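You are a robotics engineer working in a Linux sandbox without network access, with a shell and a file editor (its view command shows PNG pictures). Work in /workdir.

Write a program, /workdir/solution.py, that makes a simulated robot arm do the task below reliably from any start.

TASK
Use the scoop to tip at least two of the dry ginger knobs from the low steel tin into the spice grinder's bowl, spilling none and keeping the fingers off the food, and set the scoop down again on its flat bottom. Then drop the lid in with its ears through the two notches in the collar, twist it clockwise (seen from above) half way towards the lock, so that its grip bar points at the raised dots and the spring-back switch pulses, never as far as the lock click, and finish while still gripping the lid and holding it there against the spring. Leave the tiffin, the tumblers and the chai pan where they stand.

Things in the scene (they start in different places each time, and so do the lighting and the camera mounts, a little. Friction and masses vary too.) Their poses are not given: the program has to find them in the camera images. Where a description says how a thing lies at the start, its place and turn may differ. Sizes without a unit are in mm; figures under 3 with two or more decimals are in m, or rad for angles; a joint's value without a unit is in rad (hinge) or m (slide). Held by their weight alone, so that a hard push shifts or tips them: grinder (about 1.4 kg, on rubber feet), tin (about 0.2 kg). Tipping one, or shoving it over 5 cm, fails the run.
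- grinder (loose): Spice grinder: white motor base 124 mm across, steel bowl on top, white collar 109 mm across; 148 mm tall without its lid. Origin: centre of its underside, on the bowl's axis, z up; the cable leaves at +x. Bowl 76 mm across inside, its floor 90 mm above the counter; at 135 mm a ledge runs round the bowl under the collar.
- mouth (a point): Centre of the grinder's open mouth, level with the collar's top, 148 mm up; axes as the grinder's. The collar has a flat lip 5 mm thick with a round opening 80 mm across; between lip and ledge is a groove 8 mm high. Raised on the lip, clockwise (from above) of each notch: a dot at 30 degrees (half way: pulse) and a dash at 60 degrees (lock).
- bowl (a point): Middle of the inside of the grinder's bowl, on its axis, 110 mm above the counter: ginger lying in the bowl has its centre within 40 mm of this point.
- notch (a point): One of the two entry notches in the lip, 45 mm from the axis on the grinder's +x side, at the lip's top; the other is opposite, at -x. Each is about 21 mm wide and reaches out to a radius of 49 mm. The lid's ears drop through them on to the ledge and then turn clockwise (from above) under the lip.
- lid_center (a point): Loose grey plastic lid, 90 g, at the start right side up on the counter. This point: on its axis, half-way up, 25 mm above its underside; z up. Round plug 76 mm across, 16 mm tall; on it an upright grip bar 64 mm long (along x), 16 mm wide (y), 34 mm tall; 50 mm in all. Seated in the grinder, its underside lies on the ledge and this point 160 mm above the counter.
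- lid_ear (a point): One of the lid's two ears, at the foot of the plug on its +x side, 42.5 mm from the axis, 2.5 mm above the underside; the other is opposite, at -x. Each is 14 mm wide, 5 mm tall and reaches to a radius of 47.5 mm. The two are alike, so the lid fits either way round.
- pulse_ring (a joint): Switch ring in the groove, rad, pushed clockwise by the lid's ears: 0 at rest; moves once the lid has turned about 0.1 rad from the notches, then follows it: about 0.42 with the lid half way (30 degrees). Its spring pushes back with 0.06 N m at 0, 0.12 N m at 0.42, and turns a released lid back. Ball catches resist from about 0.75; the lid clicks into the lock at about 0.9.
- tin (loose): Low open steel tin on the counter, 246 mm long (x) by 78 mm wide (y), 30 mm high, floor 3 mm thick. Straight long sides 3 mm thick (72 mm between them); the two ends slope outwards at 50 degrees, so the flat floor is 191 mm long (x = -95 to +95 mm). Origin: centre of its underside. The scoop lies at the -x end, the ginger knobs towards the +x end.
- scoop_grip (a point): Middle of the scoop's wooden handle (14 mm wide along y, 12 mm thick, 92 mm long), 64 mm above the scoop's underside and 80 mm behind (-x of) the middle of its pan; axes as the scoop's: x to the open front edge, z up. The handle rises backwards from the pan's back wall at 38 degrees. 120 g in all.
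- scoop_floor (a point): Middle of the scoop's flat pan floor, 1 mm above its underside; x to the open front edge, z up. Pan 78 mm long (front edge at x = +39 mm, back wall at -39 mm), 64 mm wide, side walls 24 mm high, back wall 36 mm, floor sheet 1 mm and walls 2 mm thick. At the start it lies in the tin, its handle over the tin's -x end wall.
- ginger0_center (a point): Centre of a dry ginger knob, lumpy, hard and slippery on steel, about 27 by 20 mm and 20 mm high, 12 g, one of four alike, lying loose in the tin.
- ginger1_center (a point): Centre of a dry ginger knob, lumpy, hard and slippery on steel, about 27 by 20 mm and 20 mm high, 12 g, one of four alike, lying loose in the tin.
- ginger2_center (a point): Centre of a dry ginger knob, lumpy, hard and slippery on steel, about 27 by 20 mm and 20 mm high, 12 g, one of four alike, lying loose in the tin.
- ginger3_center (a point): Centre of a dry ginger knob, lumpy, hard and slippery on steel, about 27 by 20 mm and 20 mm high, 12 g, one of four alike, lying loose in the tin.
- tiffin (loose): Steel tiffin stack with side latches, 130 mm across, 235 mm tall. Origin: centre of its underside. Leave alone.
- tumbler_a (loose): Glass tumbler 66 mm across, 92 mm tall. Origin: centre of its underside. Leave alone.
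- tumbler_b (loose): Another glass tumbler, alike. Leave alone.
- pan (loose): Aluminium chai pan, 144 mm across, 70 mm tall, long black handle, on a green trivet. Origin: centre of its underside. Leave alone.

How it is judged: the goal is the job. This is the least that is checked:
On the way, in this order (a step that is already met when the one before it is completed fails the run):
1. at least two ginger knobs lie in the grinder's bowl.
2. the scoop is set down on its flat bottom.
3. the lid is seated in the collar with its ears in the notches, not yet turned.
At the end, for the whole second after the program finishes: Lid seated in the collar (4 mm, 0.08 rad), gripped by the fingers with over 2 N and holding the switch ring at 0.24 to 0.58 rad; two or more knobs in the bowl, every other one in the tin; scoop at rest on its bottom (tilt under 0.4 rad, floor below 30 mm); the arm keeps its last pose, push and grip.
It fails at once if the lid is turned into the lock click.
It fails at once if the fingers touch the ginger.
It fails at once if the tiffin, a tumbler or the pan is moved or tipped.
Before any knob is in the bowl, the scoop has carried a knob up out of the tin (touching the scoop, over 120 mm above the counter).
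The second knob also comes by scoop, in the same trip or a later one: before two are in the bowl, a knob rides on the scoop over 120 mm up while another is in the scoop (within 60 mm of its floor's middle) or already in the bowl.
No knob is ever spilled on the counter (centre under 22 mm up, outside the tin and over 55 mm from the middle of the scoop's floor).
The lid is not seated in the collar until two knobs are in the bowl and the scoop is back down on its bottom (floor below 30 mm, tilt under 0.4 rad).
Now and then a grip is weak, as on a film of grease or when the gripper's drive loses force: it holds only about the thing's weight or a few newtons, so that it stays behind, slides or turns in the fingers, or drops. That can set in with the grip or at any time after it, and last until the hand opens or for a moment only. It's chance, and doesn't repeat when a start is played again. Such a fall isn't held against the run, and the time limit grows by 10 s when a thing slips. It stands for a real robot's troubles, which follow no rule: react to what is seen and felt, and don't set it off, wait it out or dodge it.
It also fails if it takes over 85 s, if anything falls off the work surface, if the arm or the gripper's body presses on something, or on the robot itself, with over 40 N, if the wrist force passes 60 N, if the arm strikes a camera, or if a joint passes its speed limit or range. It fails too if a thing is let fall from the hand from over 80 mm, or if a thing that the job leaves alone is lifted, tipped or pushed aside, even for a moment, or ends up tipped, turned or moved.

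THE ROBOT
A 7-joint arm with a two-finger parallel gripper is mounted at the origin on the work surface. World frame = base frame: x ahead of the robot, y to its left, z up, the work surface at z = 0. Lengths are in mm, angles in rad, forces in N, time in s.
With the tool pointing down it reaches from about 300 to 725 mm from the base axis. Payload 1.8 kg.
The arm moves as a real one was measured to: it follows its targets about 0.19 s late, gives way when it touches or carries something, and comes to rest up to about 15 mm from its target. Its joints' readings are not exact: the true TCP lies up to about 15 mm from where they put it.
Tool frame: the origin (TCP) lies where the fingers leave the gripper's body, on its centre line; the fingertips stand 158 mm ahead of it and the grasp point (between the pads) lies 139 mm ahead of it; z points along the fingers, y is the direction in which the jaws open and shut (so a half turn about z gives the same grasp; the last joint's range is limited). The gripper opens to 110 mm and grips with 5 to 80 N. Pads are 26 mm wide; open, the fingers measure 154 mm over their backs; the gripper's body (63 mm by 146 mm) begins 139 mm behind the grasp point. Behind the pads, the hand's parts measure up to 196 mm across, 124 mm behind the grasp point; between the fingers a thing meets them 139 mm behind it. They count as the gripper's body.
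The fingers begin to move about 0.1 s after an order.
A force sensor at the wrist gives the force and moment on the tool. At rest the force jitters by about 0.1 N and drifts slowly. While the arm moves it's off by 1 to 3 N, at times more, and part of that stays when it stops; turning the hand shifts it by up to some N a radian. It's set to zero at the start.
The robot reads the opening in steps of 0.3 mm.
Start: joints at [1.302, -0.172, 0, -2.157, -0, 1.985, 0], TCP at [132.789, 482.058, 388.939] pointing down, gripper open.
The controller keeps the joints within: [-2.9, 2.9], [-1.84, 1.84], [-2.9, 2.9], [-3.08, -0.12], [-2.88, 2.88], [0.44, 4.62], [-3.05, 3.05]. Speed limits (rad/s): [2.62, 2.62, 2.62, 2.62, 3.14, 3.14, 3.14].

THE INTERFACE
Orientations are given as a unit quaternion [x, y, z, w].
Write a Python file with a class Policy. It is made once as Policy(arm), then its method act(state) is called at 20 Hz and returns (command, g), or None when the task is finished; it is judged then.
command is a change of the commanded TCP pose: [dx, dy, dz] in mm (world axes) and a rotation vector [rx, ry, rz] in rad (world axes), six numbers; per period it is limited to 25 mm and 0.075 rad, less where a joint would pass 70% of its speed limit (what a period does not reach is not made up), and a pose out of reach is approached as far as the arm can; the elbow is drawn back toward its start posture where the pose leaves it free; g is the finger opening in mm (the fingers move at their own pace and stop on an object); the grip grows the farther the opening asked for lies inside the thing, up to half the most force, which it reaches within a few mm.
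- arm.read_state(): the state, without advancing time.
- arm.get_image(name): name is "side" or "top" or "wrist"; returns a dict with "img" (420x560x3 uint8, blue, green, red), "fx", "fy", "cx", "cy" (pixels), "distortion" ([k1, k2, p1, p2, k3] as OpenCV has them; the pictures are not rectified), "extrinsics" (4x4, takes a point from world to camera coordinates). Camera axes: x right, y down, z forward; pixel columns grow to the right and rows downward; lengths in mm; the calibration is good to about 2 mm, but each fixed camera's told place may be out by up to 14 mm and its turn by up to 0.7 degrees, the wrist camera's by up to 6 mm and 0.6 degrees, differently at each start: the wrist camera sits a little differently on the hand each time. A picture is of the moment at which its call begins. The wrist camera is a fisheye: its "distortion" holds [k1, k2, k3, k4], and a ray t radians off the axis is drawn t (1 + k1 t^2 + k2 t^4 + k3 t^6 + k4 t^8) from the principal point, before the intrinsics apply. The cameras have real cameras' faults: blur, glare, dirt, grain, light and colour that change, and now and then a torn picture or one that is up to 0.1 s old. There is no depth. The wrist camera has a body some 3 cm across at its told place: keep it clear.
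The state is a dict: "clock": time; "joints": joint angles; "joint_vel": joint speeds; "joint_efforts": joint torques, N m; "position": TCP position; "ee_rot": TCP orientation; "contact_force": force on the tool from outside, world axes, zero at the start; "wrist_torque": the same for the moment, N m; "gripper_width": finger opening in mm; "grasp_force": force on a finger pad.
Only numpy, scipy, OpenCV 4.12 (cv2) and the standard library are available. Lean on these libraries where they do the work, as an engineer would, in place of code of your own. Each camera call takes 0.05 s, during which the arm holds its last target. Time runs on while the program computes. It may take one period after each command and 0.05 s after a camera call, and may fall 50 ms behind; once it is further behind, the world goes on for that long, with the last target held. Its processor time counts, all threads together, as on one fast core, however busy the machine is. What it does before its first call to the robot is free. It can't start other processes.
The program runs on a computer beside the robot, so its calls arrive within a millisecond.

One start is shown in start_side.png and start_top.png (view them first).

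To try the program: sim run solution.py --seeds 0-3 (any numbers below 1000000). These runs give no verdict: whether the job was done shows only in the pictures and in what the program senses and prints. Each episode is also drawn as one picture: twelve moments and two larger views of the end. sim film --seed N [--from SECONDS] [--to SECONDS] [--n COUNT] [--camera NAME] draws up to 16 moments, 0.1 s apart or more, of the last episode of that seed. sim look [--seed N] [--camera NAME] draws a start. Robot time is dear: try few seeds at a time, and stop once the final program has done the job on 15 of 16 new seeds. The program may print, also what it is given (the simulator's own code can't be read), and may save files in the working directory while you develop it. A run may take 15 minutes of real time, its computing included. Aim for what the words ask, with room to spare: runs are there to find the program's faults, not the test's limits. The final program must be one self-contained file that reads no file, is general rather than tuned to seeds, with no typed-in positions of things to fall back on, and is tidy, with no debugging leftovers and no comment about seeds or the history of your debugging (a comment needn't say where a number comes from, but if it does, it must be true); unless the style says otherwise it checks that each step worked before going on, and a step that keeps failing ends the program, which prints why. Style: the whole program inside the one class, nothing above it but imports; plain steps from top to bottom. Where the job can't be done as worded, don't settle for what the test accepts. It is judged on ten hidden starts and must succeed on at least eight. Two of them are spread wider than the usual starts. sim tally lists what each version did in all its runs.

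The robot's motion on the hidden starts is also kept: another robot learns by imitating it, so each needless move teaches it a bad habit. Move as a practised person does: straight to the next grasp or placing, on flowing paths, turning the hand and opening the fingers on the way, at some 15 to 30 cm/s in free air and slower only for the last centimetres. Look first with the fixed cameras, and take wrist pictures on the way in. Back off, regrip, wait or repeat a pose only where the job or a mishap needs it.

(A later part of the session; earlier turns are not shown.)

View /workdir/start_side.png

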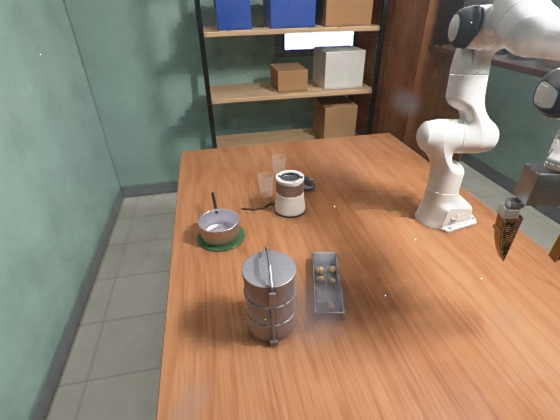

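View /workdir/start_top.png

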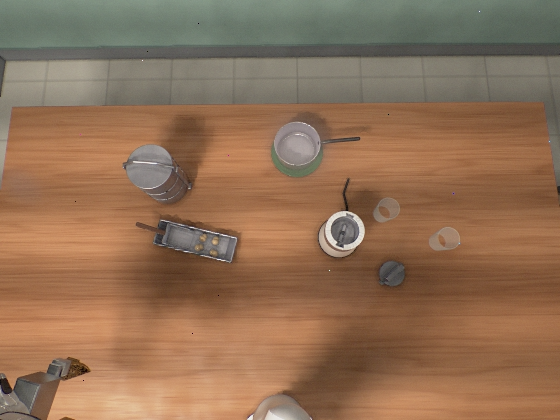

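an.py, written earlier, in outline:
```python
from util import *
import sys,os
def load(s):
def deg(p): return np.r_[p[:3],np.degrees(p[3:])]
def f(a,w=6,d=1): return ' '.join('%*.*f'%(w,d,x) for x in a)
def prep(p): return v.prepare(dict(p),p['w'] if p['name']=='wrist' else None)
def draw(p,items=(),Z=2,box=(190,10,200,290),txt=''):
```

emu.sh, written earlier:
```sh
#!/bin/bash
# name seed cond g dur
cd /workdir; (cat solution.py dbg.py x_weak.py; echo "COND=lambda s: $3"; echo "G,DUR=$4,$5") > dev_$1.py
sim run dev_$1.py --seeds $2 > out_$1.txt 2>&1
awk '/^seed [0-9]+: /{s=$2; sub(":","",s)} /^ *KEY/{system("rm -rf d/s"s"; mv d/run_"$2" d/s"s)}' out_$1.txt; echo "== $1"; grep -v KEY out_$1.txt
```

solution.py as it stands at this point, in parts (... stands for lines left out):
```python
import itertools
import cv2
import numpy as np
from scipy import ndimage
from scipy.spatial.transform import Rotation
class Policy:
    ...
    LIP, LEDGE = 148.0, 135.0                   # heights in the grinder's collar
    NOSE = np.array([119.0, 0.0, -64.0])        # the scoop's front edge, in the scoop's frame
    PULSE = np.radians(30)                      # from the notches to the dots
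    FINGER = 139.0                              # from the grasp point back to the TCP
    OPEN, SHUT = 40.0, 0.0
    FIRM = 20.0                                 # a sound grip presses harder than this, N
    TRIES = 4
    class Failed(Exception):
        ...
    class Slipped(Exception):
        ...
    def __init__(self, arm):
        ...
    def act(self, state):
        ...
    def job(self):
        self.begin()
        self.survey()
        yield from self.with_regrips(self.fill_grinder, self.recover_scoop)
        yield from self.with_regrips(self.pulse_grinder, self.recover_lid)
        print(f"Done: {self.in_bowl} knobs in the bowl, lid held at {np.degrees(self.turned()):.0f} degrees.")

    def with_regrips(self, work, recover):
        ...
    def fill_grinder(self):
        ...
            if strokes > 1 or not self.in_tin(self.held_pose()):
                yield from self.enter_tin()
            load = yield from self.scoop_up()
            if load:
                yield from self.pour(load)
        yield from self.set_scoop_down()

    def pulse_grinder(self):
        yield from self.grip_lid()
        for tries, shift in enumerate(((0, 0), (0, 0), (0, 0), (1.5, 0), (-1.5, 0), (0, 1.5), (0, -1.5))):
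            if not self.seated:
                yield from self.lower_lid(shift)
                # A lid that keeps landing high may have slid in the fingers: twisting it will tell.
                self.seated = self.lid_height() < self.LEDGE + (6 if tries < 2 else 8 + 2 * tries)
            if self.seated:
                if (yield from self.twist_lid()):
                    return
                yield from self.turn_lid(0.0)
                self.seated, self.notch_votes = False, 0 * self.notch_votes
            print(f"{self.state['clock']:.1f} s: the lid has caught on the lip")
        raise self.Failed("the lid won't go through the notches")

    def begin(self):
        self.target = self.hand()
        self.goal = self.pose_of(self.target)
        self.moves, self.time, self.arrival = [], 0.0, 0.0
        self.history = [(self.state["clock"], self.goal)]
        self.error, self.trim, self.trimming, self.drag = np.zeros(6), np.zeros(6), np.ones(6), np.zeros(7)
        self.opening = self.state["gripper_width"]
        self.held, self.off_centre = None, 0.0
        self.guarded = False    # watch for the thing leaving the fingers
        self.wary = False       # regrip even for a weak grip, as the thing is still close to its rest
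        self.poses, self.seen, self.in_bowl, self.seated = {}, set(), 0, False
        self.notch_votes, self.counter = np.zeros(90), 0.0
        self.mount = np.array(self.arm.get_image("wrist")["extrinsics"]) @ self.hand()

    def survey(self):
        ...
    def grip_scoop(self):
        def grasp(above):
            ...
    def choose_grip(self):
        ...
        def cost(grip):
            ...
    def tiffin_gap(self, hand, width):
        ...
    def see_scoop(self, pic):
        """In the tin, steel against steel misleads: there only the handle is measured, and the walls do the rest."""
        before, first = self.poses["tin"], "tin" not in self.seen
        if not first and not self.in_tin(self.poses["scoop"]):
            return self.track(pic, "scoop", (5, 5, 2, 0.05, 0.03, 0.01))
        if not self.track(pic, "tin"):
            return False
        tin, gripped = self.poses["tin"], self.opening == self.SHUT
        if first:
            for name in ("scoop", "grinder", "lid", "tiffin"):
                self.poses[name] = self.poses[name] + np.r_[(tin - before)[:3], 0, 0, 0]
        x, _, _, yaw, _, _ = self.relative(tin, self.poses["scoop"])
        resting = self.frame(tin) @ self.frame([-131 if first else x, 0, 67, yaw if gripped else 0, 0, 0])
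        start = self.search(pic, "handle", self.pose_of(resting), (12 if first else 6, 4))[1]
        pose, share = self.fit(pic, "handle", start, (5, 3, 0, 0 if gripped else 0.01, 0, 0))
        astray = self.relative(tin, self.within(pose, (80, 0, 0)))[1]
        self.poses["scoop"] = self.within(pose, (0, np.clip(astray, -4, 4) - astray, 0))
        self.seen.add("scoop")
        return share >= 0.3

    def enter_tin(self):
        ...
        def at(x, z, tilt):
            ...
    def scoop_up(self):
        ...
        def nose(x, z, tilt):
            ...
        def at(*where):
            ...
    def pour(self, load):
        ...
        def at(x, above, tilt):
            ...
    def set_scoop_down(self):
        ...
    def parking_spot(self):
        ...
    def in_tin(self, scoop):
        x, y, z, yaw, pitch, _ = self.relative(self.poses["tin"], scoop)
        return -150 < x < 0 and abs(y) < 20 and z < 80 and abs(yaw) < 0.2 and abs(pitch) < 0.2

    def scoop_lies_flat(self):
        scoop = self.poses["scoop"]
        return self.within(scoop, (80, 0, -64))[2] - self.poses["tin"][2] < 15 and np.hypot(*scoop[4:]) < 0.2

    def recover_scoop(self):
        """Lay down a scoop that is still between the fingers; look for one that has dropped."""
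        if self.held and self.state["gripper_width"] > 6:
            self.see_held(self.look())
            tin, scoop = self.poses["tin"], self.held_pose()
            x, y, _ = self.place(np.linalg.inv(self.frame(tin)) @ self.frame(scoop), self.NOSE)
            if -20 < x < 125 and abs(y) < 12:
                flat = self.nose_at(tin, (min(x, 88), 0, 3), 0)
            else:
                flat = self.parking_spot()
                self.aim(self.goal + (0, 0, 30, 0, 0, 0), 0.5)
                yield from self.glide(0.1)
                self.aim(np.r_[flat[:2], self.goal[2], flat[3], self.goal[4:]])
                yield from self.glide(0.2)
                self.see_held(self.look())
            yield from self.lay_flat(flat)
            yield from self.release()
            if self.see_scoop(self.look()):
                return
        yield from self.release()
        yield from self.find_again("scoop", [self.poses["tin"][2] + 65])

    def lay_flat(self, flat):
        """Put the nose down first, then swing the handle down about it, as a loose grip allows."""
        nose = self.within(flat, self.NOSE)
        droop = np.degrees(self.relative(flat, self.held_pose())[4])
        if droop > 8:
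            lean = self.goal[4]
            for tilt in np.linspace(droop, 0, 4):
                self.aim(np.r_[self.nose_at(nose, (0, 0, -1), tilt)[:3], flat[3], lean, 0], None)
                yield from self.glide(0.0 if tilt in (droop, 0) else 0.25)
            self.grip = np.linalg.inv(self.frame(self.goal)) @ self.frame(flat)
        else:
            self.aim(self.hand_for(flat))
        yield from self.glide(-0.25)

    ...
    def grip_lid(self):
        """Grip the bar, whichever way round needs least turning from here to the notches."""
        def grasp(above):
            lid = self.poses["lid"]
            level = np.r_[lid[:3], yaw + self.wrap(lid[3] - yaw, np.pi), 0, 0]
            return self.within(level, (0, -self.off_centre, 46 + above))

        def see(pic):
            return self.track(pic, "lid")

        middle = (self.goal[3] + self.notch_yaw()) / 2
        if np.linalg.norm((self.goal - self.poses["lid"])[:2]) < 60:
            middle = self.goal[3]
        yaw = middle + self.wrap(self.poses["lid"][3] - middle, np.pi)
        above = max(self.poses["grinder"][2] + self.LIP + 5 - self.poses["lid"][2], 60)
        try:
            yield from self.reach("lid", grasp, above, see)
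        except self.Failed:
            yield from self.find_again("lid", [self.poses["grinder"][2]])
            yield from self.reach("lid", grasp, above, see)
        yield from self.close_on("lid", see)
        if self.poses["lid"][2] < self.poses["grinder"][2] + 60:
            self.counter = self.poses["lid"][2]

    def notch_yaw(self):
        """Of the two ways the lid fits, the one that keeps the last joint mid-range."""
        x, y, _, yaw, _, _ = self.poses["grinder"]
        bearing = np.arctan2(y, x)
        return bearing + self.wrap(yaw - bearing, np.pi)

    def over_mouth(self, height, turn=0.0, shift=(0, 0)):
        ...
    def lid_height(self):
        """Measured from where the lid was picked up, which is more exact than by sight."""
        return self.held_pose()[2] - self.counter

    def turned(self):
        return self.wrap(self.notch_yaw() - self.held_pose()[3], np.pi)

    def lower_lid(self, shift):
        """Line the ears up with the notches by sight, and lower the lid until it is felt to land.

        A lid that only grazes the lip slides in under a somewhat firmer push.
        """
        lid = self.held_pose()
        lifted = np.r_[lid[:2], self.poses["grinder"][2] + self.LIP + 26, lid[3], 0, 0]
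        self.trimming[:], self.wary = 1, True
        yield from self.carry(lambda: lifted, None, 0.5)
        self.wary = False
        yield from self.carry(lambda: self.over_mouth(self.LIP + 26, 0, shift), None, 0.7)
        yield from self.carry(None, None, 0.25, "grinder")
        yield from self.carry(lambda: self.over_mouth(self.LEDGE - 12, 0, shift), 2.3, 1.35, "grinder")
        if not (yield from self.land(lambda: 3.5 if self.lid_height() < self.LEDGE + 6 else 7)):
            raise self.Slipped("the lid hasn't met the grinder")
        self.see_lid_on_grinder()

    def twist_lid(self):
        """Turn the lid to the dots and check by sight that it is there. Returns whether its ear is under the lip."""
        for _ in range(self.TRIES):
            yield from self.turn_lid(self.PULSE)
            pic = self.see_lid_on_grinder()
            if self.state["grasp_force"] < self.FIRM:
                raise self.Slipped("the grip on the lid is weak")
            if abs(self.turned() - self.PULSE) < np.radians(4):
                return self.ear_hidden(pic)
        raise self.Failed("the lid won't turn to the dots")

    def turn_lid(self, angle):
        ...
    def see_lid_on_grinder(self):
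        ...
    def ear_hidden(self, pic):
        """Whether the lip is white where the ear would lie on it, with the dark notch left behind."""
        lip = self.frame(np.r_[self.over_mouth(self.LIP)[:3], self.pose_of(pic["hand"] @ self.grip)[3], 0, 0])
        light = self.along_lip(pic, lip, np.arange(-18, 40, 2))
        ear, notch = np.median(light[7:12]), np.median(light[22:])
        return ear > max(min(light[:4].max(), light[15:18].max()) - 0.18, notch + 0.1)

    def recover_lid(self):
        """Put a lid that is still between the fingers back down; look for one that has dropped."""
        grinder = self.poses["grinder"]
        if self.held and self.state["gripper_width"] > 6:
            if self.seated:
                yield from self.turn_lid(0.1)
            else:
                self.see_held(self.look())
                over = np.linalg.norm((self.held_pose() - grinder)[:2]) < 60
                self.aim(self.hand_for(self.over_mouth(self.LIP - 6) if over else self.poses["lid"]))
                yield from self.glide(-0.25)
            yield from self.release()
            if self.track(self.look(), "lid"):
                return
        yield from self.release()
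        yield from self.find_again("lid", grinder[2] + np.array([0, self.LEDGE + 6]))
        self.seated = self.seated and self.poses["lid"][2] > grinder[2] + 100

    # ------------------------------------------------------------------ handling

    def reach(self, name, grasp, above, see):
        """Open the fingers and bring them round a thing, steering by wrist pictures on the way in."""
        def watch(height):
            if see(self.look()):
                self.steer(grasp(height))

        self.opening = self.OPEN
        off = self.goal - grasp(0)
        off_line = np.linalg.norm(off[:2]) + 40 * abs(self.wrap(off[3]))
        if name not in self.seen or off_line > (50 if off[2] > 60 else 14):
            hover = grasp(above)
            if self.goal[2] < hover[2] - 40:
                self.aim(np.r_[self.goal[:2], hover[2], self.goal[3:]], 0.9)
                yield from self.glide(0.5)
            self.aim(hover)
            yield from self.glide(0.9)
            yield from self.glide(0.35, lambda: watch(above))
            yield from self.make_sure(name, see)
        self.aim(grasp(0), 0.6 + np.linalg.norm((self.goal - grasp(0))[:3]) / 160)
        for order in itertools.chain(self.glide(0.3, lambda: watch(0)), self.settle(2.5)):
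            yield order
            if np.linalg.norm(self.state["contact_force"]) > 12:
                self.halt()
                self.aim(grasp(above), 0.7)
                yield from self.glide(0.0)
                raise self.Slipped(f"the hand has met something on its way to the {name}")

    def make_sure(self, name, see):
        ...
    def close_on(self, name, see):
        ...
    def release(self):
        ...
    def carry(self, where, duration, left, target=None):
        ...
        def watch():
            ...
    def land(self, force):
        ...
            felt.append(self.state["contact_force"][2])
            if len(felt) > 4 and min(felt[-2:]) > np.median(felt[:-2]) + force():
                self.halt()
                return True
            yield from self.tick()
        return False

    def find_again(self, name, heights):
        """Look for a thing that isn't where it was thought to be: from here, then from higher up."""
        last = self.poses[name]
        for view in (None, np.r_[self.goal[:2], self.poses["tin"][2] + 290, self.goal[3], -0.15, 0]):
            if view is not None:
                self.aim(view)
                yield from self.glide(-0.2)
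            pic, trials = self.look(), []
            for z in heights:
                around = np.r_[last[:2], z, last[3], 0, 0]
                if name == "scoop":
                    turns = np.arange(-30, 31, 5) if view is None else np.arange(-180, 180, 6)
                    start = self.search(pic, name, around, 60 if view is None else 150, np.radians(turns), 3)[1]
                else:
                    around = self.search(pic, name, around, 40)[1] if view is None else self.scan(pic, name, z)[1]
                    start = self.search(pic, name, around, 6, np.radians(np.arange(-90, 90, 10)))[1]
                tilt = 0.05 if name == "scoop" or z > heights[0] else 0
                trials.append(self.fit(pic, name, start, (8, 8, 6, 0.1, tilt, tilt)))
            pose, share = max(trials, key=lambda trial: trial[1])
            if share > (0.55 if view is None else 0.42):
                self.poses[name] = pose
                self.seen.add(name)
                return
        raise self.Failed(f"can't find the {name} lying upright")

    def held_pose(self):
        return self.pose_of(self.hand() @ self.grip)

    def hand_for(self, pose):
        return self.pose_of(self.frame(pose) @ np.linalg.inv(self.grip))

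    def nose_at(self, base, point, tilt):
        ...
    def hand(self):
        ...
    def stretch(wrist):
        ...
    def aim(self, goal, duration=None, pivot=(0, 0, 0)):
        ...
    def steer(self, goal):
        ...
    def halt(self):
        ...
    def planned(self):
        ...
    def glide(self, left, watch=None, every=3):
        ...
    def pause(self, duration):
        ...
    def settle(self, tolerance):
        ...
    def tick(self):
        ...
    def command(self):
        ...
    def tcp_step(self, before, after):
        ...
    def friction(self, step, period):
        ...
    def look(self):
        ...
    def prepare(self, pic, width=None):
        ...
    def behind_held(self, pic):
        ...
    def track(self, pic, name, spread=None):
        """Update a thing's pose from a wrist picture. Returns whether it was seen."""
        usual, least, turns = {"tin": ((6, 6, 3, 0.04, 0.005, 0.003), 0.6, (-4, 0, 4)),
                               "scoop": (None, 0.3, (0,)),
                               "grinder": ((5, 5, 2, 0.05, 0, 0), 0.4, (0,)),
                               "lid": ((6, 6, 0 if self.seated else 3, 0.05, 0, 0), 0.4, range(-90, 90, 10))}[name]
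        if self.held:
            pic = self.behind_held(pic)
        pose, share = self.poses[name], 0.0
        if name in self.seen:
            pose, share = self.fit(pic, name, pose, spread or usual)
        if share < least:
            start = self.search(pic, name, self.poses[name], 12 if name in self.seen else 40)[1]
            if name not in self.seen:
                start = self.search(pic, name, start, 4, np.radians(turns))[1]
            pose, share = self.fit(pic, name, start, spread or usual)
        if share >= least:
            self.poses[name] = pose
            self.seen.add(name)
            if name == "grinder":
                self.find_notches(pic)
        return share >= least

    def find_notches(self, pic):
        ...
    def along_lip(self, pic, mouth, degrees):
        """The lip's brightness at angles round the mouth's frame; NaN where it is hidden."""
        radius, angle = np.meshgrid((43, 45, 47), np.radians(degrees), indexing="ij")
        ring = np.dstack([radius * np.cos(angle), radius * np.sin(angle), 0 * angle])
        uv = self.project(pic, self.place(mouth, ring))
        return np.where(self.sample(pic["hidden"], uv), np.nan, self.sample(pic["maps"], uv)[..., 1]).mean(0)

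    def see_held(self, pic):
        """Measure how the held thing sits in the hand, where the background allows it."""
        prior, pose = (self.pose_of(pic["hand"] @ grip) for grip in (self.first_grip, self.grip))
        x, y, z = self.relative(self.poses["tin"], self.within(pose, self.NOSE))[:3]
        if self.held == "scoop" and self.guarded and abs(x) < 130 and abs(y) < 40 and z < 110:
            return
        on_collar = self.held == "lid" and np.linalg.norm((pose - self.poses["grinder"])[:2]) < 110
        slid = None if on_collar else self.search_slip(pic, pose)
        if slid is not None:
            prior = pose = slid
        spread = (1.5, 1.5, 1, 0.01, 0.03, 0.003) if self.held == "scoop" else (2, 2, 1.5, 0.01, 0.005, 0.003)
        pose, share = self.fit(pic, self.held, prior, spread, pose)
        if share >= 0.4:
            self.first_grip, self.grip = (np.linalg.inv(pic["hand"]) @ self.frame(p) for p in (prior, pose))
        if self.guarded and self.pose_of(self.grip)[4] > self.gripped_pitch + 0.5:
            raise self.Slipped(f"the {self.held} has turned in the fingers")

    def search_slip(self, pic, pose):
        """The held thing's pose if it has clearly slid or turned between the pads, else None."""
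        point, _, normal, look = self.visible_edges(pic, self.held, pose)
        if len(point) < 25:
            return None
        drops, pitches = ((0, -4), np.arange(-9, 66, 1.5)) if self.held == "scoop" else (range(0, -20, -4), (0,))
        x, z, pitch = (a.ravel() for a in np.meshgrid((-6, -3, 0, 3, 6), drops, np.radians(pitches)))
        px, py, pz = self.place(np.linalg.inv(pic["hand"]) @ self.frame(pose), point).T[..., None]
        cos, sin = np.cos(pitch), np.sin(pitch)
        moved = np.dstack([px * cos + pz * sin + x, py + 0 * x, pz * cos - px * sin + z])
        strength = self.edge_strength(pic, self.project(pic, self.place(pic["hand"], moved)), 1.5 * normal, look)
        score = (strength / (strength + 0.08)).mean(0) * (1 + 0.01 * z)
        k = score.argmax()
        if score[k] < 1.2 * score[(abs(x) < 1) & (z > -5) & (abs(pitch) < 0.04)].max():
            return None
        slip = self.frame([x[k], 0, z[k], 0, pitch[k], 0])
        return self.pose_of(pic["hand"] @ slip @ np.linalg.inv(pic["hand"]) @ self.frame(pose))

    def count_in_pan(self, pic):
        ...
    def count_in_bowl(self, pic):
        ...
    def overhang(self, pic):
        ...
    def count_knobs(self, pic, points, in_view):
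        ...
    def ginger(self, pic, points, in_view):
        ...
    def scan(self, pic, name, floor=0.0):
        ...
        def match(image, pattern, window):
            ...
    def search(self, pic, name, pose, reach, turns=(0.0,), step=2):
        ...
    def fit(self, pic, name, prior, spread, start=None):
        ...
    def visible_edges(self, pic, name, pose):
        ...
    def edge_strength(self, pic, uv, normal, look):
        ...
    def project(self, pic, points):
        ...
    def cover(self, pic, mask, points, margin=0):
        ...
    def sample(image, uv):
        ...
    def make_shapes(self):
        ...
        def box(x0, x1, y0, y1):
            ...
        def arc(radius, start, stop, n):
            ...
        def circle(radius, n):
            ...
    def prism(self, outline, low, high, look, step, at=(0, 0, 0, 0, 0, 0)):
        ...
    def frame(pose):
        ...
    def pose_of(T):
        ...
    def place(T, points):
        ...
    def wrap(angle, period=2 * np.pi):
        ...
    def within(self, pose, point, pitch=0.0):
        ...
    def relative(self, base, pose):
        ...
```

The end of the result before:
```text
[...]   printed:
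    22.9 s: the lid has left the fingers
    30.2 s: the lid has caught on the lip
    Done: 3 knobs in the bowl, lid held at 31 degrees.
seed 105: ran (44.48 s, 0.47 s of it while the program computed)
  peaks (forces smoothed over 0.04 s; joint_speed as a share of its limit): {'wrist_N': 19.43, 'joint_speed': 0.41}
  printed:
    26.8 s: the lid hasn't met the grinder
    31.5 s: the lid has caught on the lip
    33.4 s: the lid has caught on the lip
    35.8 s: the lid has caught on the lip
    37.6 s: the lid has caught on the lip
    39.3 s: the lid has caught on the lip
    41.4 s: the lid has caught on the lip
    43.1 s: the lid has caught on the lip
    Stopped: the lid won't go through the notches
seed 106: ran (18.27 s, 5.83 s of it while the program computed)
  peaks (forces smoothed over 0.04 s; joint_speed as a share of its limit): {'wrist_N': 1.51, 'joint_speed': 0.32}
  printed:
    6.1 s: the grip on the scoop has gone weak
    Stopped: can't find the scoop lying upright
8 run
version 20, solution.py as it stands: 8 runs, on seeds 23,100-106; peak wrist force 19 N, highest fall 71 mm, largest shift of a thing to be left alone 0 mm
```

```bash
cd /workdir && sim film --seed 106 --from 4.5 --to 12 --n 12 --camera wrist; sim film --seed 105 --from 21 --to 34 --n 16 --camera wrist; grep drawn f1.txt
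```

```text
picture: /workdir/pics/part_4_106.png
picture: /workdir/pics/part_5_105.png
seed 23 drawn, picture: /workdir/pics/film_77_23.png
seed 100 drawn, picture: /workdir/pics/film_77_100.png
seed 101 drawn, picture: /workdir/pics/film_77_101.png
seed 102 drawn, picture: /workdir/pics/film_77_102.png
seed 103 drawn, picture: /workdir/pics/film_77_103.png
seed 104 drawn, picture: /workdir/pics/film_77_104.png
seed 105 drawn, picture: /workdir/pics/film_77_105.png
seed 106 drawn, picture: /workdir/pics/film_77_106.png
```

View /workdir/pics/part_4_106.png

View /workdir/pics/part_5_105.png

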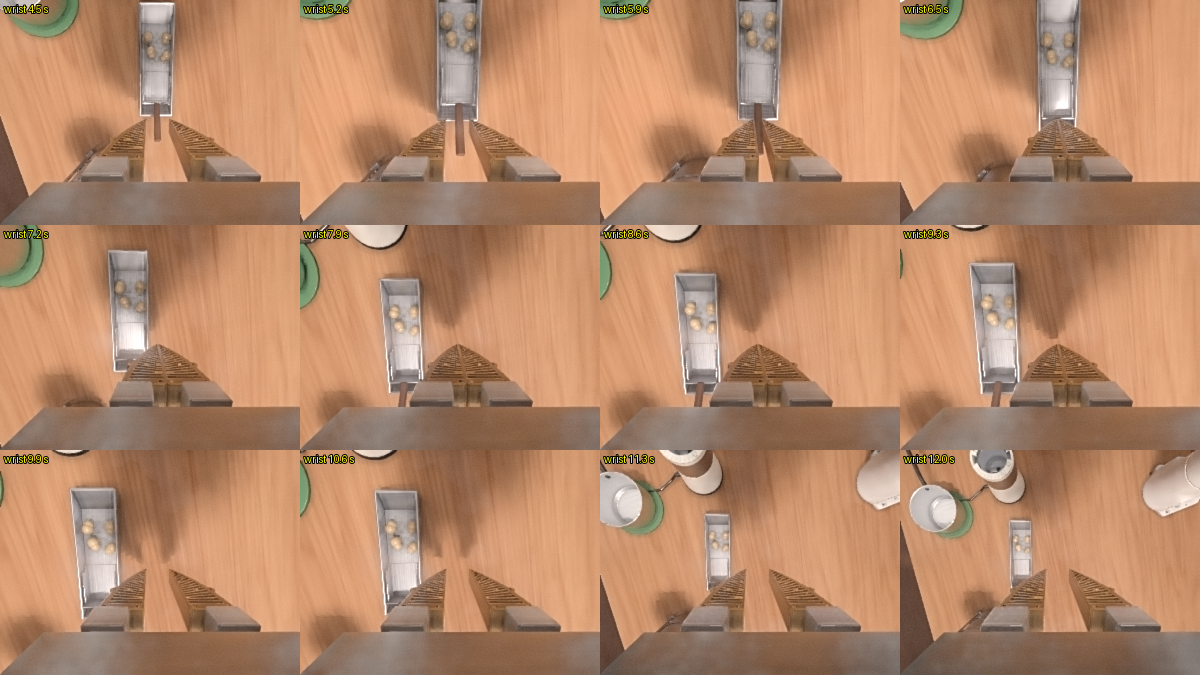

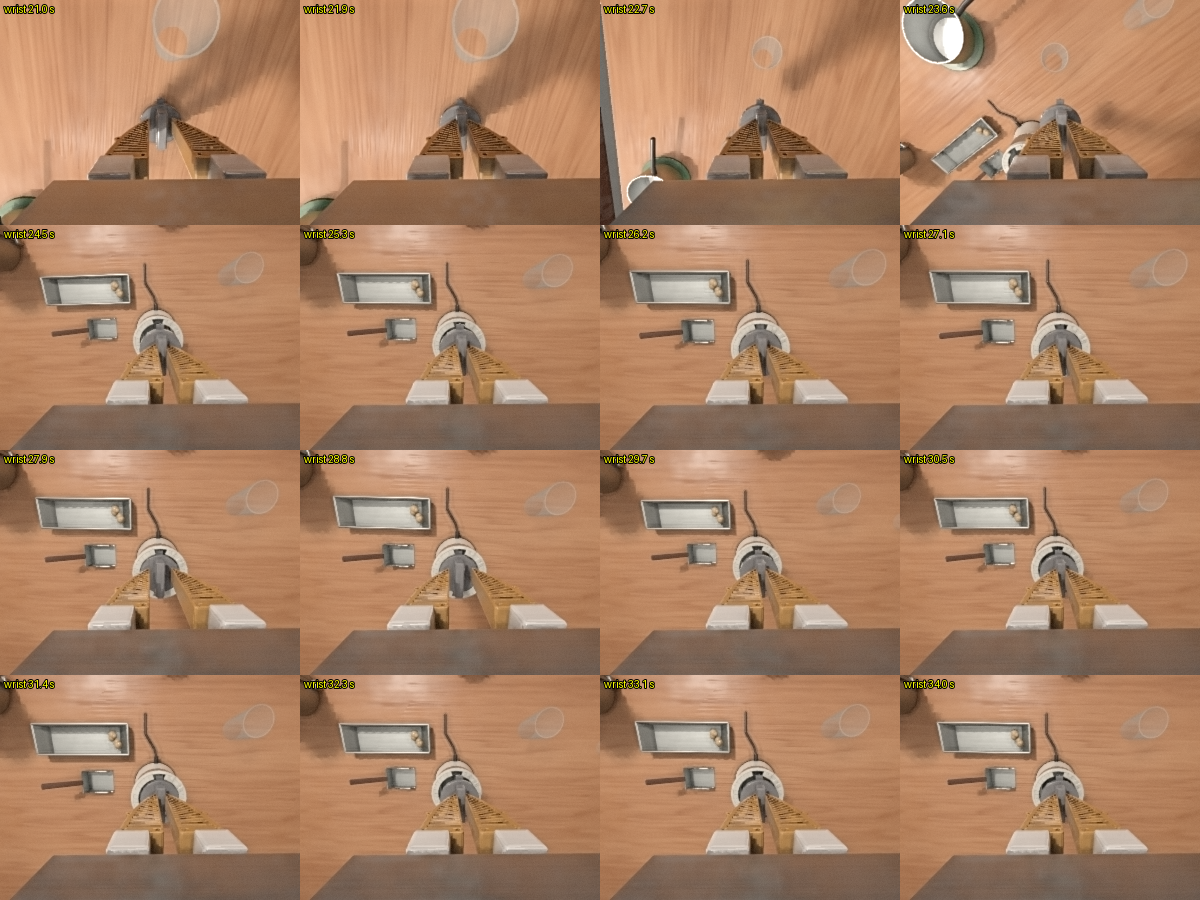

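```bash
cd /workdir && cp solution.py sol_v2.py && cat > e18.py <<'E'
exec(open('ed.py').read())
between('    def recover_scoop','    def lay_flat','''    def recover_scoop(self):
        """Lay down a scoop that is still between the fingers, let go, and see where it lies."""
        def gripped():
            return self.held and self.state["gripper_width"] > 6

        tin = self.poses["tin"]
        if gripped() and self.in_tin(self.held_pose()):
            x = self.relative(tin, self.held_pose())[0] + self.NOSE[0]
            self.aim(self.hand_for(self.nose_at(tin, (min(x, 88), 0, 3), 0)))
            yield from self.glide(-0.1)
        elif gripped():
            self.see_held(self.look())
            x, y = self.relative(tin, self.within(self.held_pose(), self.NOSE))[:2]
            if -20 < x < 125 and abs(y) < 20:
                flat = self.nose_at(tin, (min(x, 88), 0, 3), 0)
            else:
                flat = self.parking_spot()
                self.aim(self.goal + (0, 0, 30, 0, 0, 0), 0.5)
                yield from self.glide(0.1)
                self.poses["scoop"] = self.held_pose()
                if gripped():
                    self.aim(np.r_[flat[:2], self.goal[2], flat[3], self.goal[4:]])
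                    yield from self.glide(0.2)
                    self.see_held(self.look())
            if gripped():
                yield from self.lay_flat(flat)
        yield from self.release()
        yield from self.find_again("scoop", self.spot_scoop)

''')
rep('''                self.poses["scoop"] = self.held_pose()
                if gripped''','''                if gripped''')
between('    def find_again','    def held_pose','''    def find_again(self, name, spot):
        """Look for a thing that isn't where it was thought to be: from here, then from higher up."""
        for from_above, least in ((False, 0.52), (True, 0.42)):
            if from_above:
                above = np.r_[self.goal[:2], self.poses["tin"][2] + 290, self.goal[3], -0.15, 0]
                self.aim(above)
                yield from self.glide(-0.2)
            for pose, share in spot(self.look(), from_above):
                if share > least:
                    self.poses[name] = pose
                    self.seen.add(name)
                    return
        raise self.Failed(f"can't find the {name} lying upright")

''')
rep('''    def lay_flat(self''','''    def spot_scoop(self, pic, from_above):
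        """Where the scoop may lie, likeliest first: as it was left, along the tin, or anywhere near."""
        last, spread = self.poses["scoop"], (8, 8, 3, 0.1, 0.03, 0.03)
        self.track(pic, "tin")
        tin = self.poses["tin"]
        around = np.r_[last[:2], tin[2] + 64, last[3], 0, 0]
        if abs(self.relative(tin, last)[1]) > 60:
            yield self.fit(pic, "scoop", self.search(pic, "scoop", around, 14)[1], spread)
        along = self.search(pic, "scoop", self.within(tin, (-80, 0, 67)), (64, 4), np.radians((-2, 0, 2)))[1]
        yield self.fit(pic, "scoop", along, (3, 2, 0, 0.01, 0, 0))
        reach, turns = (150, np.arange(-180, 180, 6)) if from_above else (60, np.arange(-30, 31, 5))
        yield self.fit(pic, "scoop", self.search(pic, "scoop", around, reach, np.radians(turns), 3)[1], spread)

    def lay_flat(self''')
rep('yield from self.find_again("lid", [self.poses["grinder"][2]])','yield from self.find_again("lid", self.spot_lid)')
between('''        if self.poses["lid"][2] < self.poses["grinder"][2] + 60:''','    def notch_yaw','''        if not self.lid_on_grinder():
            self.lid_rest = self.poses["lid"]

    def lid_on_grinder(self):
        return self.poses["lid"][2] > self.poses["grinder"][2] + 60

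''')
rep('self.held_pose()[2] - self.counter','self.held_pose()[2] - self.lid_rest[2]')
rep('self.notch_votes, self.counter = np.zeros(90), 0.0','self.notch_votes, self.lid_rest = np.zeros(90), None')
between('            if not self.seated:\n                yield from self.lower_lid','            if self.seated:\n                if (yield','''            if not self.seated:
                yield from self.lift_lid(inspect=tries == 2 or tries == 0 and self.lid_on_grinder())
                yield from self.lower_lid(shift)
                # If the lid keeps landing high, its height may be misjudged: twisting it will tell.
                self.seated = self.lid_height() < self.LEDGE + (6 if tries < 3 else 16)
''')
between('    def lower_lid','        yield from self.carry(lambda: self.over_mouth(self.LIP + 26','''    def lift_lid(self, inspect):
        """Raise the lid clear of the lip. The collar's edges look like the lid's own, so a lid whose
        place in the fingers is in doubt is taken aside and inspected against the counter."""
        lid, grinder = self.held_pose(), self.poses["grinder"]
        lifted = np.r_[lid[:2], grinder[2] + self.LIP + 26, lid[3], 0, 0]
        self.trimming[:], self.wary = 1, True
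        yield from self.carry(lambda: lifted, None, 0.1 if inspect else 0.5)
        self.wary = False
        if inspect:
            away = (self.lid_rest - grinder)[:2]
            lifted[:2] = grinder[:2] + 140 * away / np.linalg.norm(away)
            yield from self.carry(lambda: lifted, None, 0.0)
            self.see_held(self.look(), anew=True)

    def lower_lid(self, shift):
        """Line the ears up with the notches by sight, and lower the lid until it is felt to land.

        A lid that only grazes the lip slides in under a somewhat firmer push.
        """
''')
between('        if not (yield from self.land(lambda: 3.5','        self.see_lid_on_grinder()\n','''        landed = yield from self.land(lambda: 3.5 if self.lid_height() < self.LEDGE + 6 else 7)
        if not landed or self.state["grasp_force"] < self.FIRM:
            raise self.Slipped("the lid has slid in the fingers")
''')
between('    def recover_lid','    # ------------------------------------------------------------------ handling','''    def recover_lid(self):
        """Put a lid that is still between the fingers back down, let go, and see where it lies."""
        if self.held and self.state["gripper_width"] > 6:
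            if self.seated:
                yield from self.turn_lid(0.1)
            elif np.linalg.norm((self.held_pose() - self.poses["grinder"])[:2]) < 60:
                self.aim(self.hand_for(self.over_mouth(np.clip(self.lid_height(), self.LEDGE, self.LIP))))
                yield from self.glide(-0.25)
            else:
                self.see_held(self.look())
                self.aim(self.hand_for(self.poses["lid"]))
                yield from self.glide(-0.25)
        yield from self.release()
        yield from self.find_again("lid", self.spot_lid)
        self.seated = self.seated and self.lid_on_grinder()

    def spot_lid(self, pic, from_above):
        """Where the lid may lie, likeliest first: in or on the mouth if it was there, or on the counter."""
        last, grinder = self.poses["lid"], self.poses["grinder"]
        turns = np.radians(np.arange(-90, 90, 10))
        if np.linalg.norm((last - grinder)[:2]) < 60:
            z = last[2] if self.seated else grinder[2] + (self.LEDGE + self.LIP) / 2
            start = self.search(pic, "lid", np.r_[grinder[:2], z, last[3], 0, 0], 0 if self.seated else 6, turns)[1]
            pose, share = self.fit(pic, "lid", start, (3, 3, 0, 0.1, 0, 0))
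            yield pose, share + 0.1
        around = np.r_[last[:2], grinder[2], last[3], 0, 0]
        around = self.scan(pic, "lid", grinder[2])[1] if from_above else self.search(pic, "lid", around, 40)[1]
        yield self.fit(pic, "lid", self.search(pic, "lid", around, 6, turns)[1], (8, 8, 6, 0.1, 0, 0))

''')
rep('0 if self.seated else 3, 0.05','0 if self.lid_on_grinder() else 3, 0.05')
between('    def see_held','        if share >= 0.4:','''    def see_held(self, pic, anew=False):
        """Measure how the held thing sits in the hand, as far as the background allows."""
        prior, pose = (self.pose_of(pic["hand"] @ grip) for grip in (self.first_grip, self.grip))
        x, y, z = self.relative(self.poses["tin"], self.within(pose, self.NOSE))[:3]
        if self.held == "scoop" and self.guarded and abs(x) < 130 and abs(y) < 40 and z < 110:
            return
        on_collar = self.held == "lid" and np.linalg.norm((pose - self.poses["grinder"])[:2]) < 110
        slid = None if on_collar else self.search_slip(pic, pose, 1.0 if anew else 1.2)
        if slid is not None:
            prior = pose = slid
        spread = (1.5, 1.5, 1, 0.01, 0.03, 0.003) if self.held == "scoop" else (2, 2, 1.5, 0.01, 0.005, 0.003)
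        pose, share = self.fit(pic, self.held, prior, np.multiply(spread, 3 if anew else 1), pose)
        if anew:
            prior = pose
''')
rep('def search_slip(self, pic, pose):','def search_slip(self, pic, pose, margin):')
rep('if score[k] < 1.2 * score[(abs(x) < 1) & (z > -5)','if score[k] < margin * score[(abs(x) < 1) & (abs(z) < 5)')
between('        drops, pitches =','        px, py, pz','''        if self.held == "scoop":
            slips = np.meshgrid(range(-9, 10, 3), (0, -4), np.radians(np.arange(-9, 66, 1.5)))
        else:
            slips = np.meshgrid(range(-10, 11, 2), range(-16, 13, 4), np.radians(np.arange(-12, 13, 4)))
        x, z, pitch = (a.ravel() for a in slips)
''')
rep('* (1 + 0.01 * z)','* (1 - 0.01 * abs(z) - 0.3 * abs(pitch) * (self.held == "lid"))')
save()
E
python3 e18.py; cat > t30.py <<'E'
from an import *
v.seated=False
for s in (8,10,11,12,13,14,15,16,17,18,19,20,21,22,23,24,25,26):
    L,P,F=load(s);o=[]
    I=[i for i,p in enumerate(P[:-1]) if p['held'] is None and p['name']=='wrist' and p['phase'].startswith(('grip_scoop/r','recover_sc')) and i>2]
    for i in I[4:][-4:]:
        v.poses=dict(P[i+1]['poses']);v.held=None;v.seen={'tin'};p=prep(P[i]);true=v.relative(v.poses['tin'],v.poses['scoop'])
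        q,sh=next(v.spot_scoop(p,False));r=v.relative(v.poses['tin'],q);o.append('%.0f/%.0f,%.0f %.2f'%(r[0],true[0],r[1],sh))
    # empty tin: false alarm level
    e=[]
    for i,p in enumerate(P[:-1]):
        if p['phase'].startswith('set_scoop_down/r'):
            v.poses=dict(p['poses']);v.held=None;g=v.spot_scoop(prep(p),False);e=['%.2f'%next(g)[1] for _ in range(2)]
    # lid in the hand, from a wrong start
    J=[i for i,p in enumerate(P[:-1]) if p['held']=='lid' and p['phase'].startswith(('lower','seat')) and np.linalg.norm((v.pose_of(prep(p)['hand'])-p['poses']['grinder'])[:2])>130 and prep(p)['hand'][2,3]>190]
    w=''
    if J:
        p=P[J[0]];v.poses=dict(p['poses']);v.held='lid';v.guarded=False;v.first_grip=v.grip=p['grip']@v.frame([6,1,8,0,.05,0]);v.see_held(prep(p),True);w=f(deg(v.pose_of(v.grip)-v.pose_of(p['grip']))[[0,1,2,4]],5)
    print(s,' | '.join(o),' parked',e,' lid',w)
E
python3 t30.py
```

```text
8 -41/-41,-3 0.82 | -65/-43,-4 0.78 | -65/-44,-4 0.79 | -48/-43,-3 0.87  parked ['0.92', '0.24']  lid  -1.3  -0.1   4.9   3.5
10 -130/-129,1 0.67 | -130/-130,1 0.66 | -130/-130,1 0.65  parked ['0.92', '0.33']  lid  -0.6  -0.2   4.8   3.3
11 -123/-126,-1 0.67 | -123/-124,-1 0.68 | -123/-124,-0 0.66  parked ['0.89', '0.37']  lid  -1.5  -0.2   0.7   7.2
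12 -128/-124,0 0.83 | -125/-124,0 0.83 | -125/-124,1 0.82  parked ['0.89', '0.38']  lid  -0.1  -0.3   5.7  -1.4
13 -125/-125,-0 0.83 | -129/-124,-0 0.81 | -125/-125,-0 0.82  parked ['0.94', '0.50']  lid  -1.0   0.4   3.8   3.1
14 -133/-129,2 0.72 | -133/-130,1 0.70 | -133/-128,1 0.70  parked ['0.86', '0.35']  lid  -0.9   0.1   0.5   3.1
15 -125/-123,-3 0.77 | -122/-123,-3 0.75 | -123/-122,-3 0.75 | -36/-30,-112 0.79  parked []  lid   0.1   0.1   4.0   2.5
16 -132/-132,-1 0.78 | -134/-133,-1 0.82 | -133/-133,-1 0.80  parked ['0.64', '0.34']  lid  -1.6   0.1   2.9   6.9
17 -128/-126,-4 0.81 | -128/-126,-4 0.78 | -130/-127,-4 0.74  parked ['0.88', '0.41']  lid  -0.7   0.1   1.1   2.6
18 -135/-131,-4 0.71 | -131/-131,-4 0.76 | -131/-131,-4 0.69  parked ['0.87', '0.29']  lid  -1.5   0.0   3.7   6.9
19 -133/-131,-0 0.77 | -134/-131,0 0.83 | -134/-131,0 0.79  parked ['0.94', '0.33']  lid  -1.5  -0.2   3.8   7.2
20 -129/-131,-1 0.73 | -129/-131,-0 0.76 | -131/-131,-1 0.71  parked ['0.87', '0.30']  lid  -1.2  -0.3   5.1   2.8
21 -126/-126,-2 0.75 | -126/-125,-2 0.82 | -126/-125,-1 0.77  parked ['0.89', '0.40']  lid  -1.3   0.0   4.0   7.3
22 -137/-134,0 0.55 | -137/-137,0 0.62 | -138/-138,0 0.62  parked ['0.73', '0.38']  lid   0.1   0.3   4.9   3.0
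23 -126/-125,0 0.62 | -126/-125,0 0.66 | -124/-124,0 0.72  parked ['0.89', '0.15']  lid  -1.6   0.1   4.5   7.3
24 -123/-125,1 0.69 | -108/-107,3 0.73 | -108/-107,3 0.76 | -108/-105,3 0.64  parked ['0.98', '0.18']  lid  -0.1   0.4   4.7   2.8
25 -133/-133,-2 0.65 | -137/-133,-4 0.77 | -137/-133,-4 0.74  parked ['0.92', '0.34']  lid 
26 -132/-129,-2 0.76 | -130/-129,-1 0.76 | -129/-129,-1 0.75  parked ['0.94', '0.27']  lid  -1.3   0.2   5.3   7.2
```

```bash
cd /workdir && cat > e19.py <<'E'
exec(open('ed.py').read())
rep('range(-16, 13, 4), np.radians(np.arange(-12, 13, 4)))','range(-16, 13, 4), 0)')
rep(' - 0.3 * abs(pitch) * (self.held == "lid"))',')')
rep('np.multiply(spread, 3 if anew else 1)','spread')
between('        along = self.search(pic, "scoop", self.within(tin','        reach, turns =','''        x = np.clip(self.relative(tin, last)[0], -136, -24)
        (near, there), (best, along) = (self.search(pic, "scoop", self.within(tin, (middle, 0, 67)), (reach, 4))
                                        for middle, reach in ((x, 8), (-80, 64)))
        yield self.fit(pic, "scoop", there if near > 0.95 * best else along, (3, 2, 0, 0.01, 0, 0))
''')
save()
E
python3 e19.py; sed -i 's/\[6,1,8,0,.05,0\]/[6,1,ZZ,0,0,0]/; s/^v.seated=False/v.seated=False;ZZ=float(sys.argv[1]);DX=float(sys.argv[2])/' t30.py; sed -i "s/        q,sh=next/        v.poses['scoop']=v.within(v.poses['scoop'],(DX,0,0));q,sh=next/" t30.py; python3 t30.py 8 0; python3 t30.py -8 30 | cut -c1-150
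```

```text
8 -41/-41,-3 0.81 | -46/-43,-2 0.86 | -46/-44,-2 0.88 | -46/-43,-2 0.89  parked ['0.92', '0.24']  lid   0.2   0.3   3.5  -0.0
10 -130/-129,1 0.73 | -130/-130,1 0.70 | -130/-130,1 0.70  parked ['0.92', '0.36']  lid   1.8   0.2  11.7  -0.0
11 -130/-126,-1 0.73 | -130/-124,-1 0.75 | -130/-124,-1 0.75  parked ['0.89', '0.37']  lid   1.3   0.9   7.1   0.1
12 -128/-124,0 0.83 | -125/-124,1 0.84 | -125/-124,1 0.84  parked ['0.89', '0.28']  lid  -0.4   0.5   7.8   0.0
13 -125/-125,-0 0.83 | -126/-124,0 0.82 | -125/-125,-0 0.85  parked ['0.94', '0.42']  lid  -0.1   0.4   8.0  -0.0
14 -134/-129,2 0.70 | -133/-130,1 0.72 | -133/-128,1 0.71  parked ['0.86', '0.42']  lid  -0.2  -0.0  -0.6   0.0
15 -123/-123,-3 0.72 | -123/-123,-3 0.75 | -125/-122,-3 0.77 | -36/-30,-112 0.79  parked []  lid   0.5   0.2   3.3   0.0
16 -135/-132,-1 0.77 | -134/-133,-1 0.84 | -136/-133,-1 0.85  parked ['0.64', '0.38']  lid  -0.4   0.2   7.5   0.1
17 -128/-126,-4 0.80 | -128/-126,-4 0.76 | -128/-127,-4 0.74  parked ['0.88', '0.32']  lid  -0.3   0.4   7.4   0.1
18 -135/-131,-4 0.70 | -135/-131,-4 0.61 | -131/-131,-4 0.71  parked ['0.87', '0.35']  lid  -0.1   0.3   7.4   0.1
19 -131/-131,-0 0.82 | -132/-131,0 0.86 | -132/-131,0 0.86  parked ['0.94', '0.29']  lid  -0.5   0.0   7.6   0.1
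20 -133/-131,-1 0.78 | -134/-131,-1 0.81 | -133/-131,-1 0.78  parked ['0.87', '0.35']  lid   0.1  -0.0   7.6   0.1
21 -126/-126,-2 0.80 | -129/-125,-2 0.88 | -129/-125,-1 0.80  parked ['0.89', '0.47']  lid   1.3   0.8   7.7   0.1
22 -138/-134,0 0.55 | -138/-137,0 0.60 | -138/-138,0 0.59  parked ['0.73', '0.35']  lid   0.1   0.3   7.5   0.0
23 -126/-125,0 0.62 | -126/-125,0 0.66 | -129/-124,0 0.73  parked ['0.89', '0.32']  lid  -0.5   0.1   8.0   0.0
24 -123/-125,1 0.69 | -108/-107,3 0.74 | -108/-107,3 0.77 | -108/-105,3 0.62  parked ['0.98', '0.42']  lid   0.2   0.3   3.8  -0.0
25 -138/-133,-2 0.59 | -137/-133,-4 0.72 | -137/-133,-4 0.72  parked ['0.92', '0.37']  lid 
26 -132/-129,-2 0.77 | -132/-129,-1 0.75 | -132/-129,-1 0.76  parked ['0.94', '0.18']  lid   1.1   0.5   7.2   0.1
8 -41/-41,-3 0.82 | -48/-43,-2 0.86 | -48/-44,-3 0.86 | -48/-43,-3 0.86  parked ['0.92', '0.24']  lid  -1.5   0.2  -7.3  -0.0
10 -131/-129,1 0.74 | -130/-130,1 0.71 | -130/-130,1 0.72  parked ['0.92', '0.36']  lid  -0.7  -0.2  -4.0  -0.0
11 -123/-126,-1 0.67 | -123/-124,-1 0.68 | -123/-124,-0 0.66  parked ['0.89', '0.37']  lid  -0.6  -0.3  -3.7  -0.0
12 -128/-124,0 0.83 | -125/-124,0 0.83 | -125/-124,1 0.83  parked ['0.89', '0.28']  lid  -2.1   0.1  -7.6  -0.0
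13 -125/-125,-0 0.83 | -124/-124,0 0.78 | -125/-125,-0 0.85  parked ['0.94', '0.42']  lid  -1.6   0.1  -7.4  -0.0
14 -132/-129,2 0.70 | -133/-130,1 0.70 | -133/-128,1 0.70  parked ['0.86', '0.42']  lid  -0.1  -0.0  -0.5   0.0
15 -121/-123,-3 0.70 | -122/-123,-3 0.75 | -123/-122,-3 0.75 | -13/-30,-112 0.37  parked []  lid  -0.3   0.0  -3.3  -0.0
16 -132/-132,-1 0.80 | -134/-133,-1 0.82 | -133/-133,-1 0.81  parked ['0.64', '0.38']  lid  -0.7  -0.1  -2.9   0.0
17 -128/-126,-4 0.80 | -128/-126,-4 0.76 | -130/-127,-4 0.80  parked ['0.88', '0.32']  lid  -1.2  -0.2  -7.2  -0.1
18 -131/-131,-4 0.74 | -134/-131,-4 0.60 | -131/-131,-4 0.71  parked ['0.87', '0.35']  lid  -0.3  -0.2   0.1   0.0
19 -134/-131,-0 0.80 | -134/-131,0 0.81 | -134/-131,0 0.80  parked ['0.94', '0.29']  lid  -1.1  -0.1  -7.7   0.0
20 -129/-131,-1 0.73 | -129/-131,-0 0.76 | -131/-131,-1 0.71  parked ['0.87', '0.35']  lid  -1.7  -0.1  -8.2   0.1
21 -126/-126,-2 0.80 | -126/-125,-1 0.82 | -126/-125,-1 0.75  parked ['0.89', '0.47']  lid  -0.2   0.1  -3.4   0.0
22 -137/-134,0 0.57 | -137/-137,0 0.61 | -138/-138,0 0.62  parked ['0.73', '0.35']  lid  -0.0   0.0  -0.3   0.0
23 -126/-125,0 0.62 | -126/-125,0 0.66 | -124/-124,0 0.72  parked ['0.89', '0.32']  lid  -1.7   0.6  -8.2   0.0
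24 -123/-125,1 0.69 | -108/-107,3 0.73 | -108/-107,3 0.76 | -108/-105,3 0.64  parked ['0.98', '0.42']  lid  -1.5   0.5  -7.5   0.0
25 -133/-133,-1 0.60 | -137/-133,-4 0.73 | -137/-133,-4 0.69  parked ['0.92', '0.37']  lid 
26 -132/-129,-2 0.76 | -130/-129,-1 0.76 | -132/-129,-1 0.76  parked ['0.94', '0.18']  lid   0.3   0.1   0.5   0.1
```

```bash
cd /workdir && cat > e20.py <<'E'
exec(open('ed.py').read())
between('    def pulse_grinder','    def begin','''    def pulse_grinder(self):
        yield from self.grip_lid()
        if self.lid_on_grinder() and not self.seated:
            yield from self.put_lid_back()
            yield from self.grip_lid()
        for shift in ((0, 0), (0, 0), (1.5, 0), (-1.5, 0)):
            if not self.seated:
                yield from self.lift_lid()
                yield from self.lower_lid(shift)
                self.seated = self.lid_height() < self.LEDGE + 6
            if self.seated:
                if (yield from self.twist_lid()):
                    return
                yield from self.turn_lid(0.0)
                self.seated, self.notch_votes = False, 0 * self.notch_votes
            print(f"{self.state['clock']:.1f} s: the lid has caught on the lip")
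        yield from self.put_lid_back()
        raise self.Slipped("the lid won't go through the notches")

''')
between('    def lift_lid','    def lower_lid','''    def lift_lid(self):
        lid = self.held_pose()
        lifted = np.r_[lid[:2], self.poses["grinder"][2] + self.LIP + 26, lid[3], 0, 0]
        self.trimming[:], self.wary = 1, True
        yield from self.carry(lambda: lifted, None, 0.5)
        self.wary = False

    def put_lid_back(self):
        """On the collar it can't be seen just how the lid sits in the fingers; on the counter it can."""
        yield from self.lift_lid()
        yaw = self.goal[3] + self.wrap(self.lid_rest[3] - self.goal[3], np.pi)
        rest = np.r_[self.lid_rest[:3], yaw, 0, 0]
        yield from self.carry(lambda: rest + (0, 0, self.LIP + 26, 0, 0, 0), None, 0.3)
        yield from self.carry(lambda: rest + (0, 0, 24, 0, 0, 0), None, 0.3)
        self.aim(self.hand_for(rest - (0, 0, 16, 0, 0, 0)), 1.3)
        yield from self.land(lambda: 3.0)
        yield from self.release()
        self.poses["lid"] = rest

''')
rep('def see_held(self, pic, anew=False):','def see_held(self, pic):')
rep('self.search_slip(pic, pose, 1.0 if anew else 1.2)','self.search_slip(pic, pose)')
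rep('''        if anew:
            prior = pose
''','')
rep('def search_slip(self, pic, pose, margin):','def search_slip(self, pic, pose):')
rep('score[k] < margin *','score[k] < 1.2 *')
between('        if self.held == "scoop":\n            slips','        px, py, pz','''        drops, pitches = ((0, -4), np.arange(-9, 66, 1.5)) if self.held == "scoop" else (range(0, -20, -4), (0,))
        x, z, pitch = (a.ravel() for a in np.meshgrid(range(-9, 10, 3), drops, np.radians(pitches)))
''')
rep('''        off_line = np.linalg.norm(off[:2])''','''        see(self.look()) if False else None
        off_line = np.linalg.norm(off[:2])''') if False else None
save()
E
python3 e20.py
./emu.sh a 106 "s.phase.startswith('scoop_up') and s.state['clock']>5.8" 13.95 9 &
./emu.sh b 105 "s.phase.startswith('lower_lid') and s.lid_height()<165 and np.linalg.norm((s.held_pose()-s.poses['grinder'])[:2])<8" 15.7 9 &
./emu.sh c 102 "s.phase.startswith('twist') and s.turned()>.2" 15.5 9 &
./emu.sh d 103 "s.phase.startswith('set_scoop') and s.held_pose()[2]<95" 30 0.4 &
wait; sim tally | tail -5
```

```text
== a
seed 106: ran (31.05 s, 0.55 s of it while the program computed)
  peaks (forces smoothed over 0.04 s; joint_speed as a share of its limit): {'wrist_N': 6.52, 'joint_speed': 0.59}
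  printed:
    emulating at 5.8 scoop_up
    6.4 s: the grip on the scoop has gone weak
    Done: 3 knobs in the bowl, lid held at 29 degrees.
seed 106 drawn, picture: /workdir/pics/film_81_106.png
1 run
== c
seed 102: ran (31.14 s, 0.49 s of it while the program computed)
  peaks (forces smoothed over 0.04 s; joint_speed as a share of its limit): {'wrist_N': 8.06, 'joint_speed': 0.41}
  printed:
    emulating at 25.6 twist_lid/turn_lid
    26.0 s: the grip on the lid has gone weak
    Done: 4 knobs in the bowl, lid held at 30 degrees.
seed 102 drawn, picture: /workdir/pics/film_80_102.png
1 run
== b
seed 105: ran (40.08 s, 0.53 s of it while the program computed)
  peaks (forces smoothed over 0.04 s; joint_speed as a share of its limit): {'wrist_N': 8.4, 'joint_speed': 0.41}
  printed:
    emulating at 24.9 lower_lid
    25.9 s: the lid has slid in the fingers
    Done: 3 knobs in the bowl, lid held at 29 degrees.
seed 105 drawn, picture: /workdir/pics/film_78_105.png
1 run
== d
seed 103: ran (32.4 s, 0.5 s of it while the program computed)
  peaks (forces smoothed over 0.04 s; joint_speed as a share of its limit): {'wrist_N': 8.81, 'joint_speed': 0.43}
  printed:
    5.7 s: the grip on the scoop has gone weak
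    emulating at 18.9 set_scoop_down/land
    Done: 4 knobs in the bowl, lid held at 28 degrees.
seed 103 drawn, picture: /workdir/pics/film_79_103.png
1 run
version 21, dev_a.py: 1 runs, on seeds 106; peak wrist force 6 N, highest fall 56 mm, largest shift of a thing to be left alone 0 mm
version 22, dev_c.py: 1 runs, on seeds 102; peak wrist force 8 N, highest fall 48 mm, largest shift of a thing to be left alone 0 mm
version 23, dev_b.py: 1 runs, on seeds 105; peak wrist force 8 N, highest fall 70 mm, largest shift of a thing to be left alone 0 mm
version 24, dev_d.py: 1 runs, on seeds 103; peak wrist force 9 N, highest fall 49 mm, largest shift of a thing to be left alone 0 mm
The program as it stands hasn't run.
```

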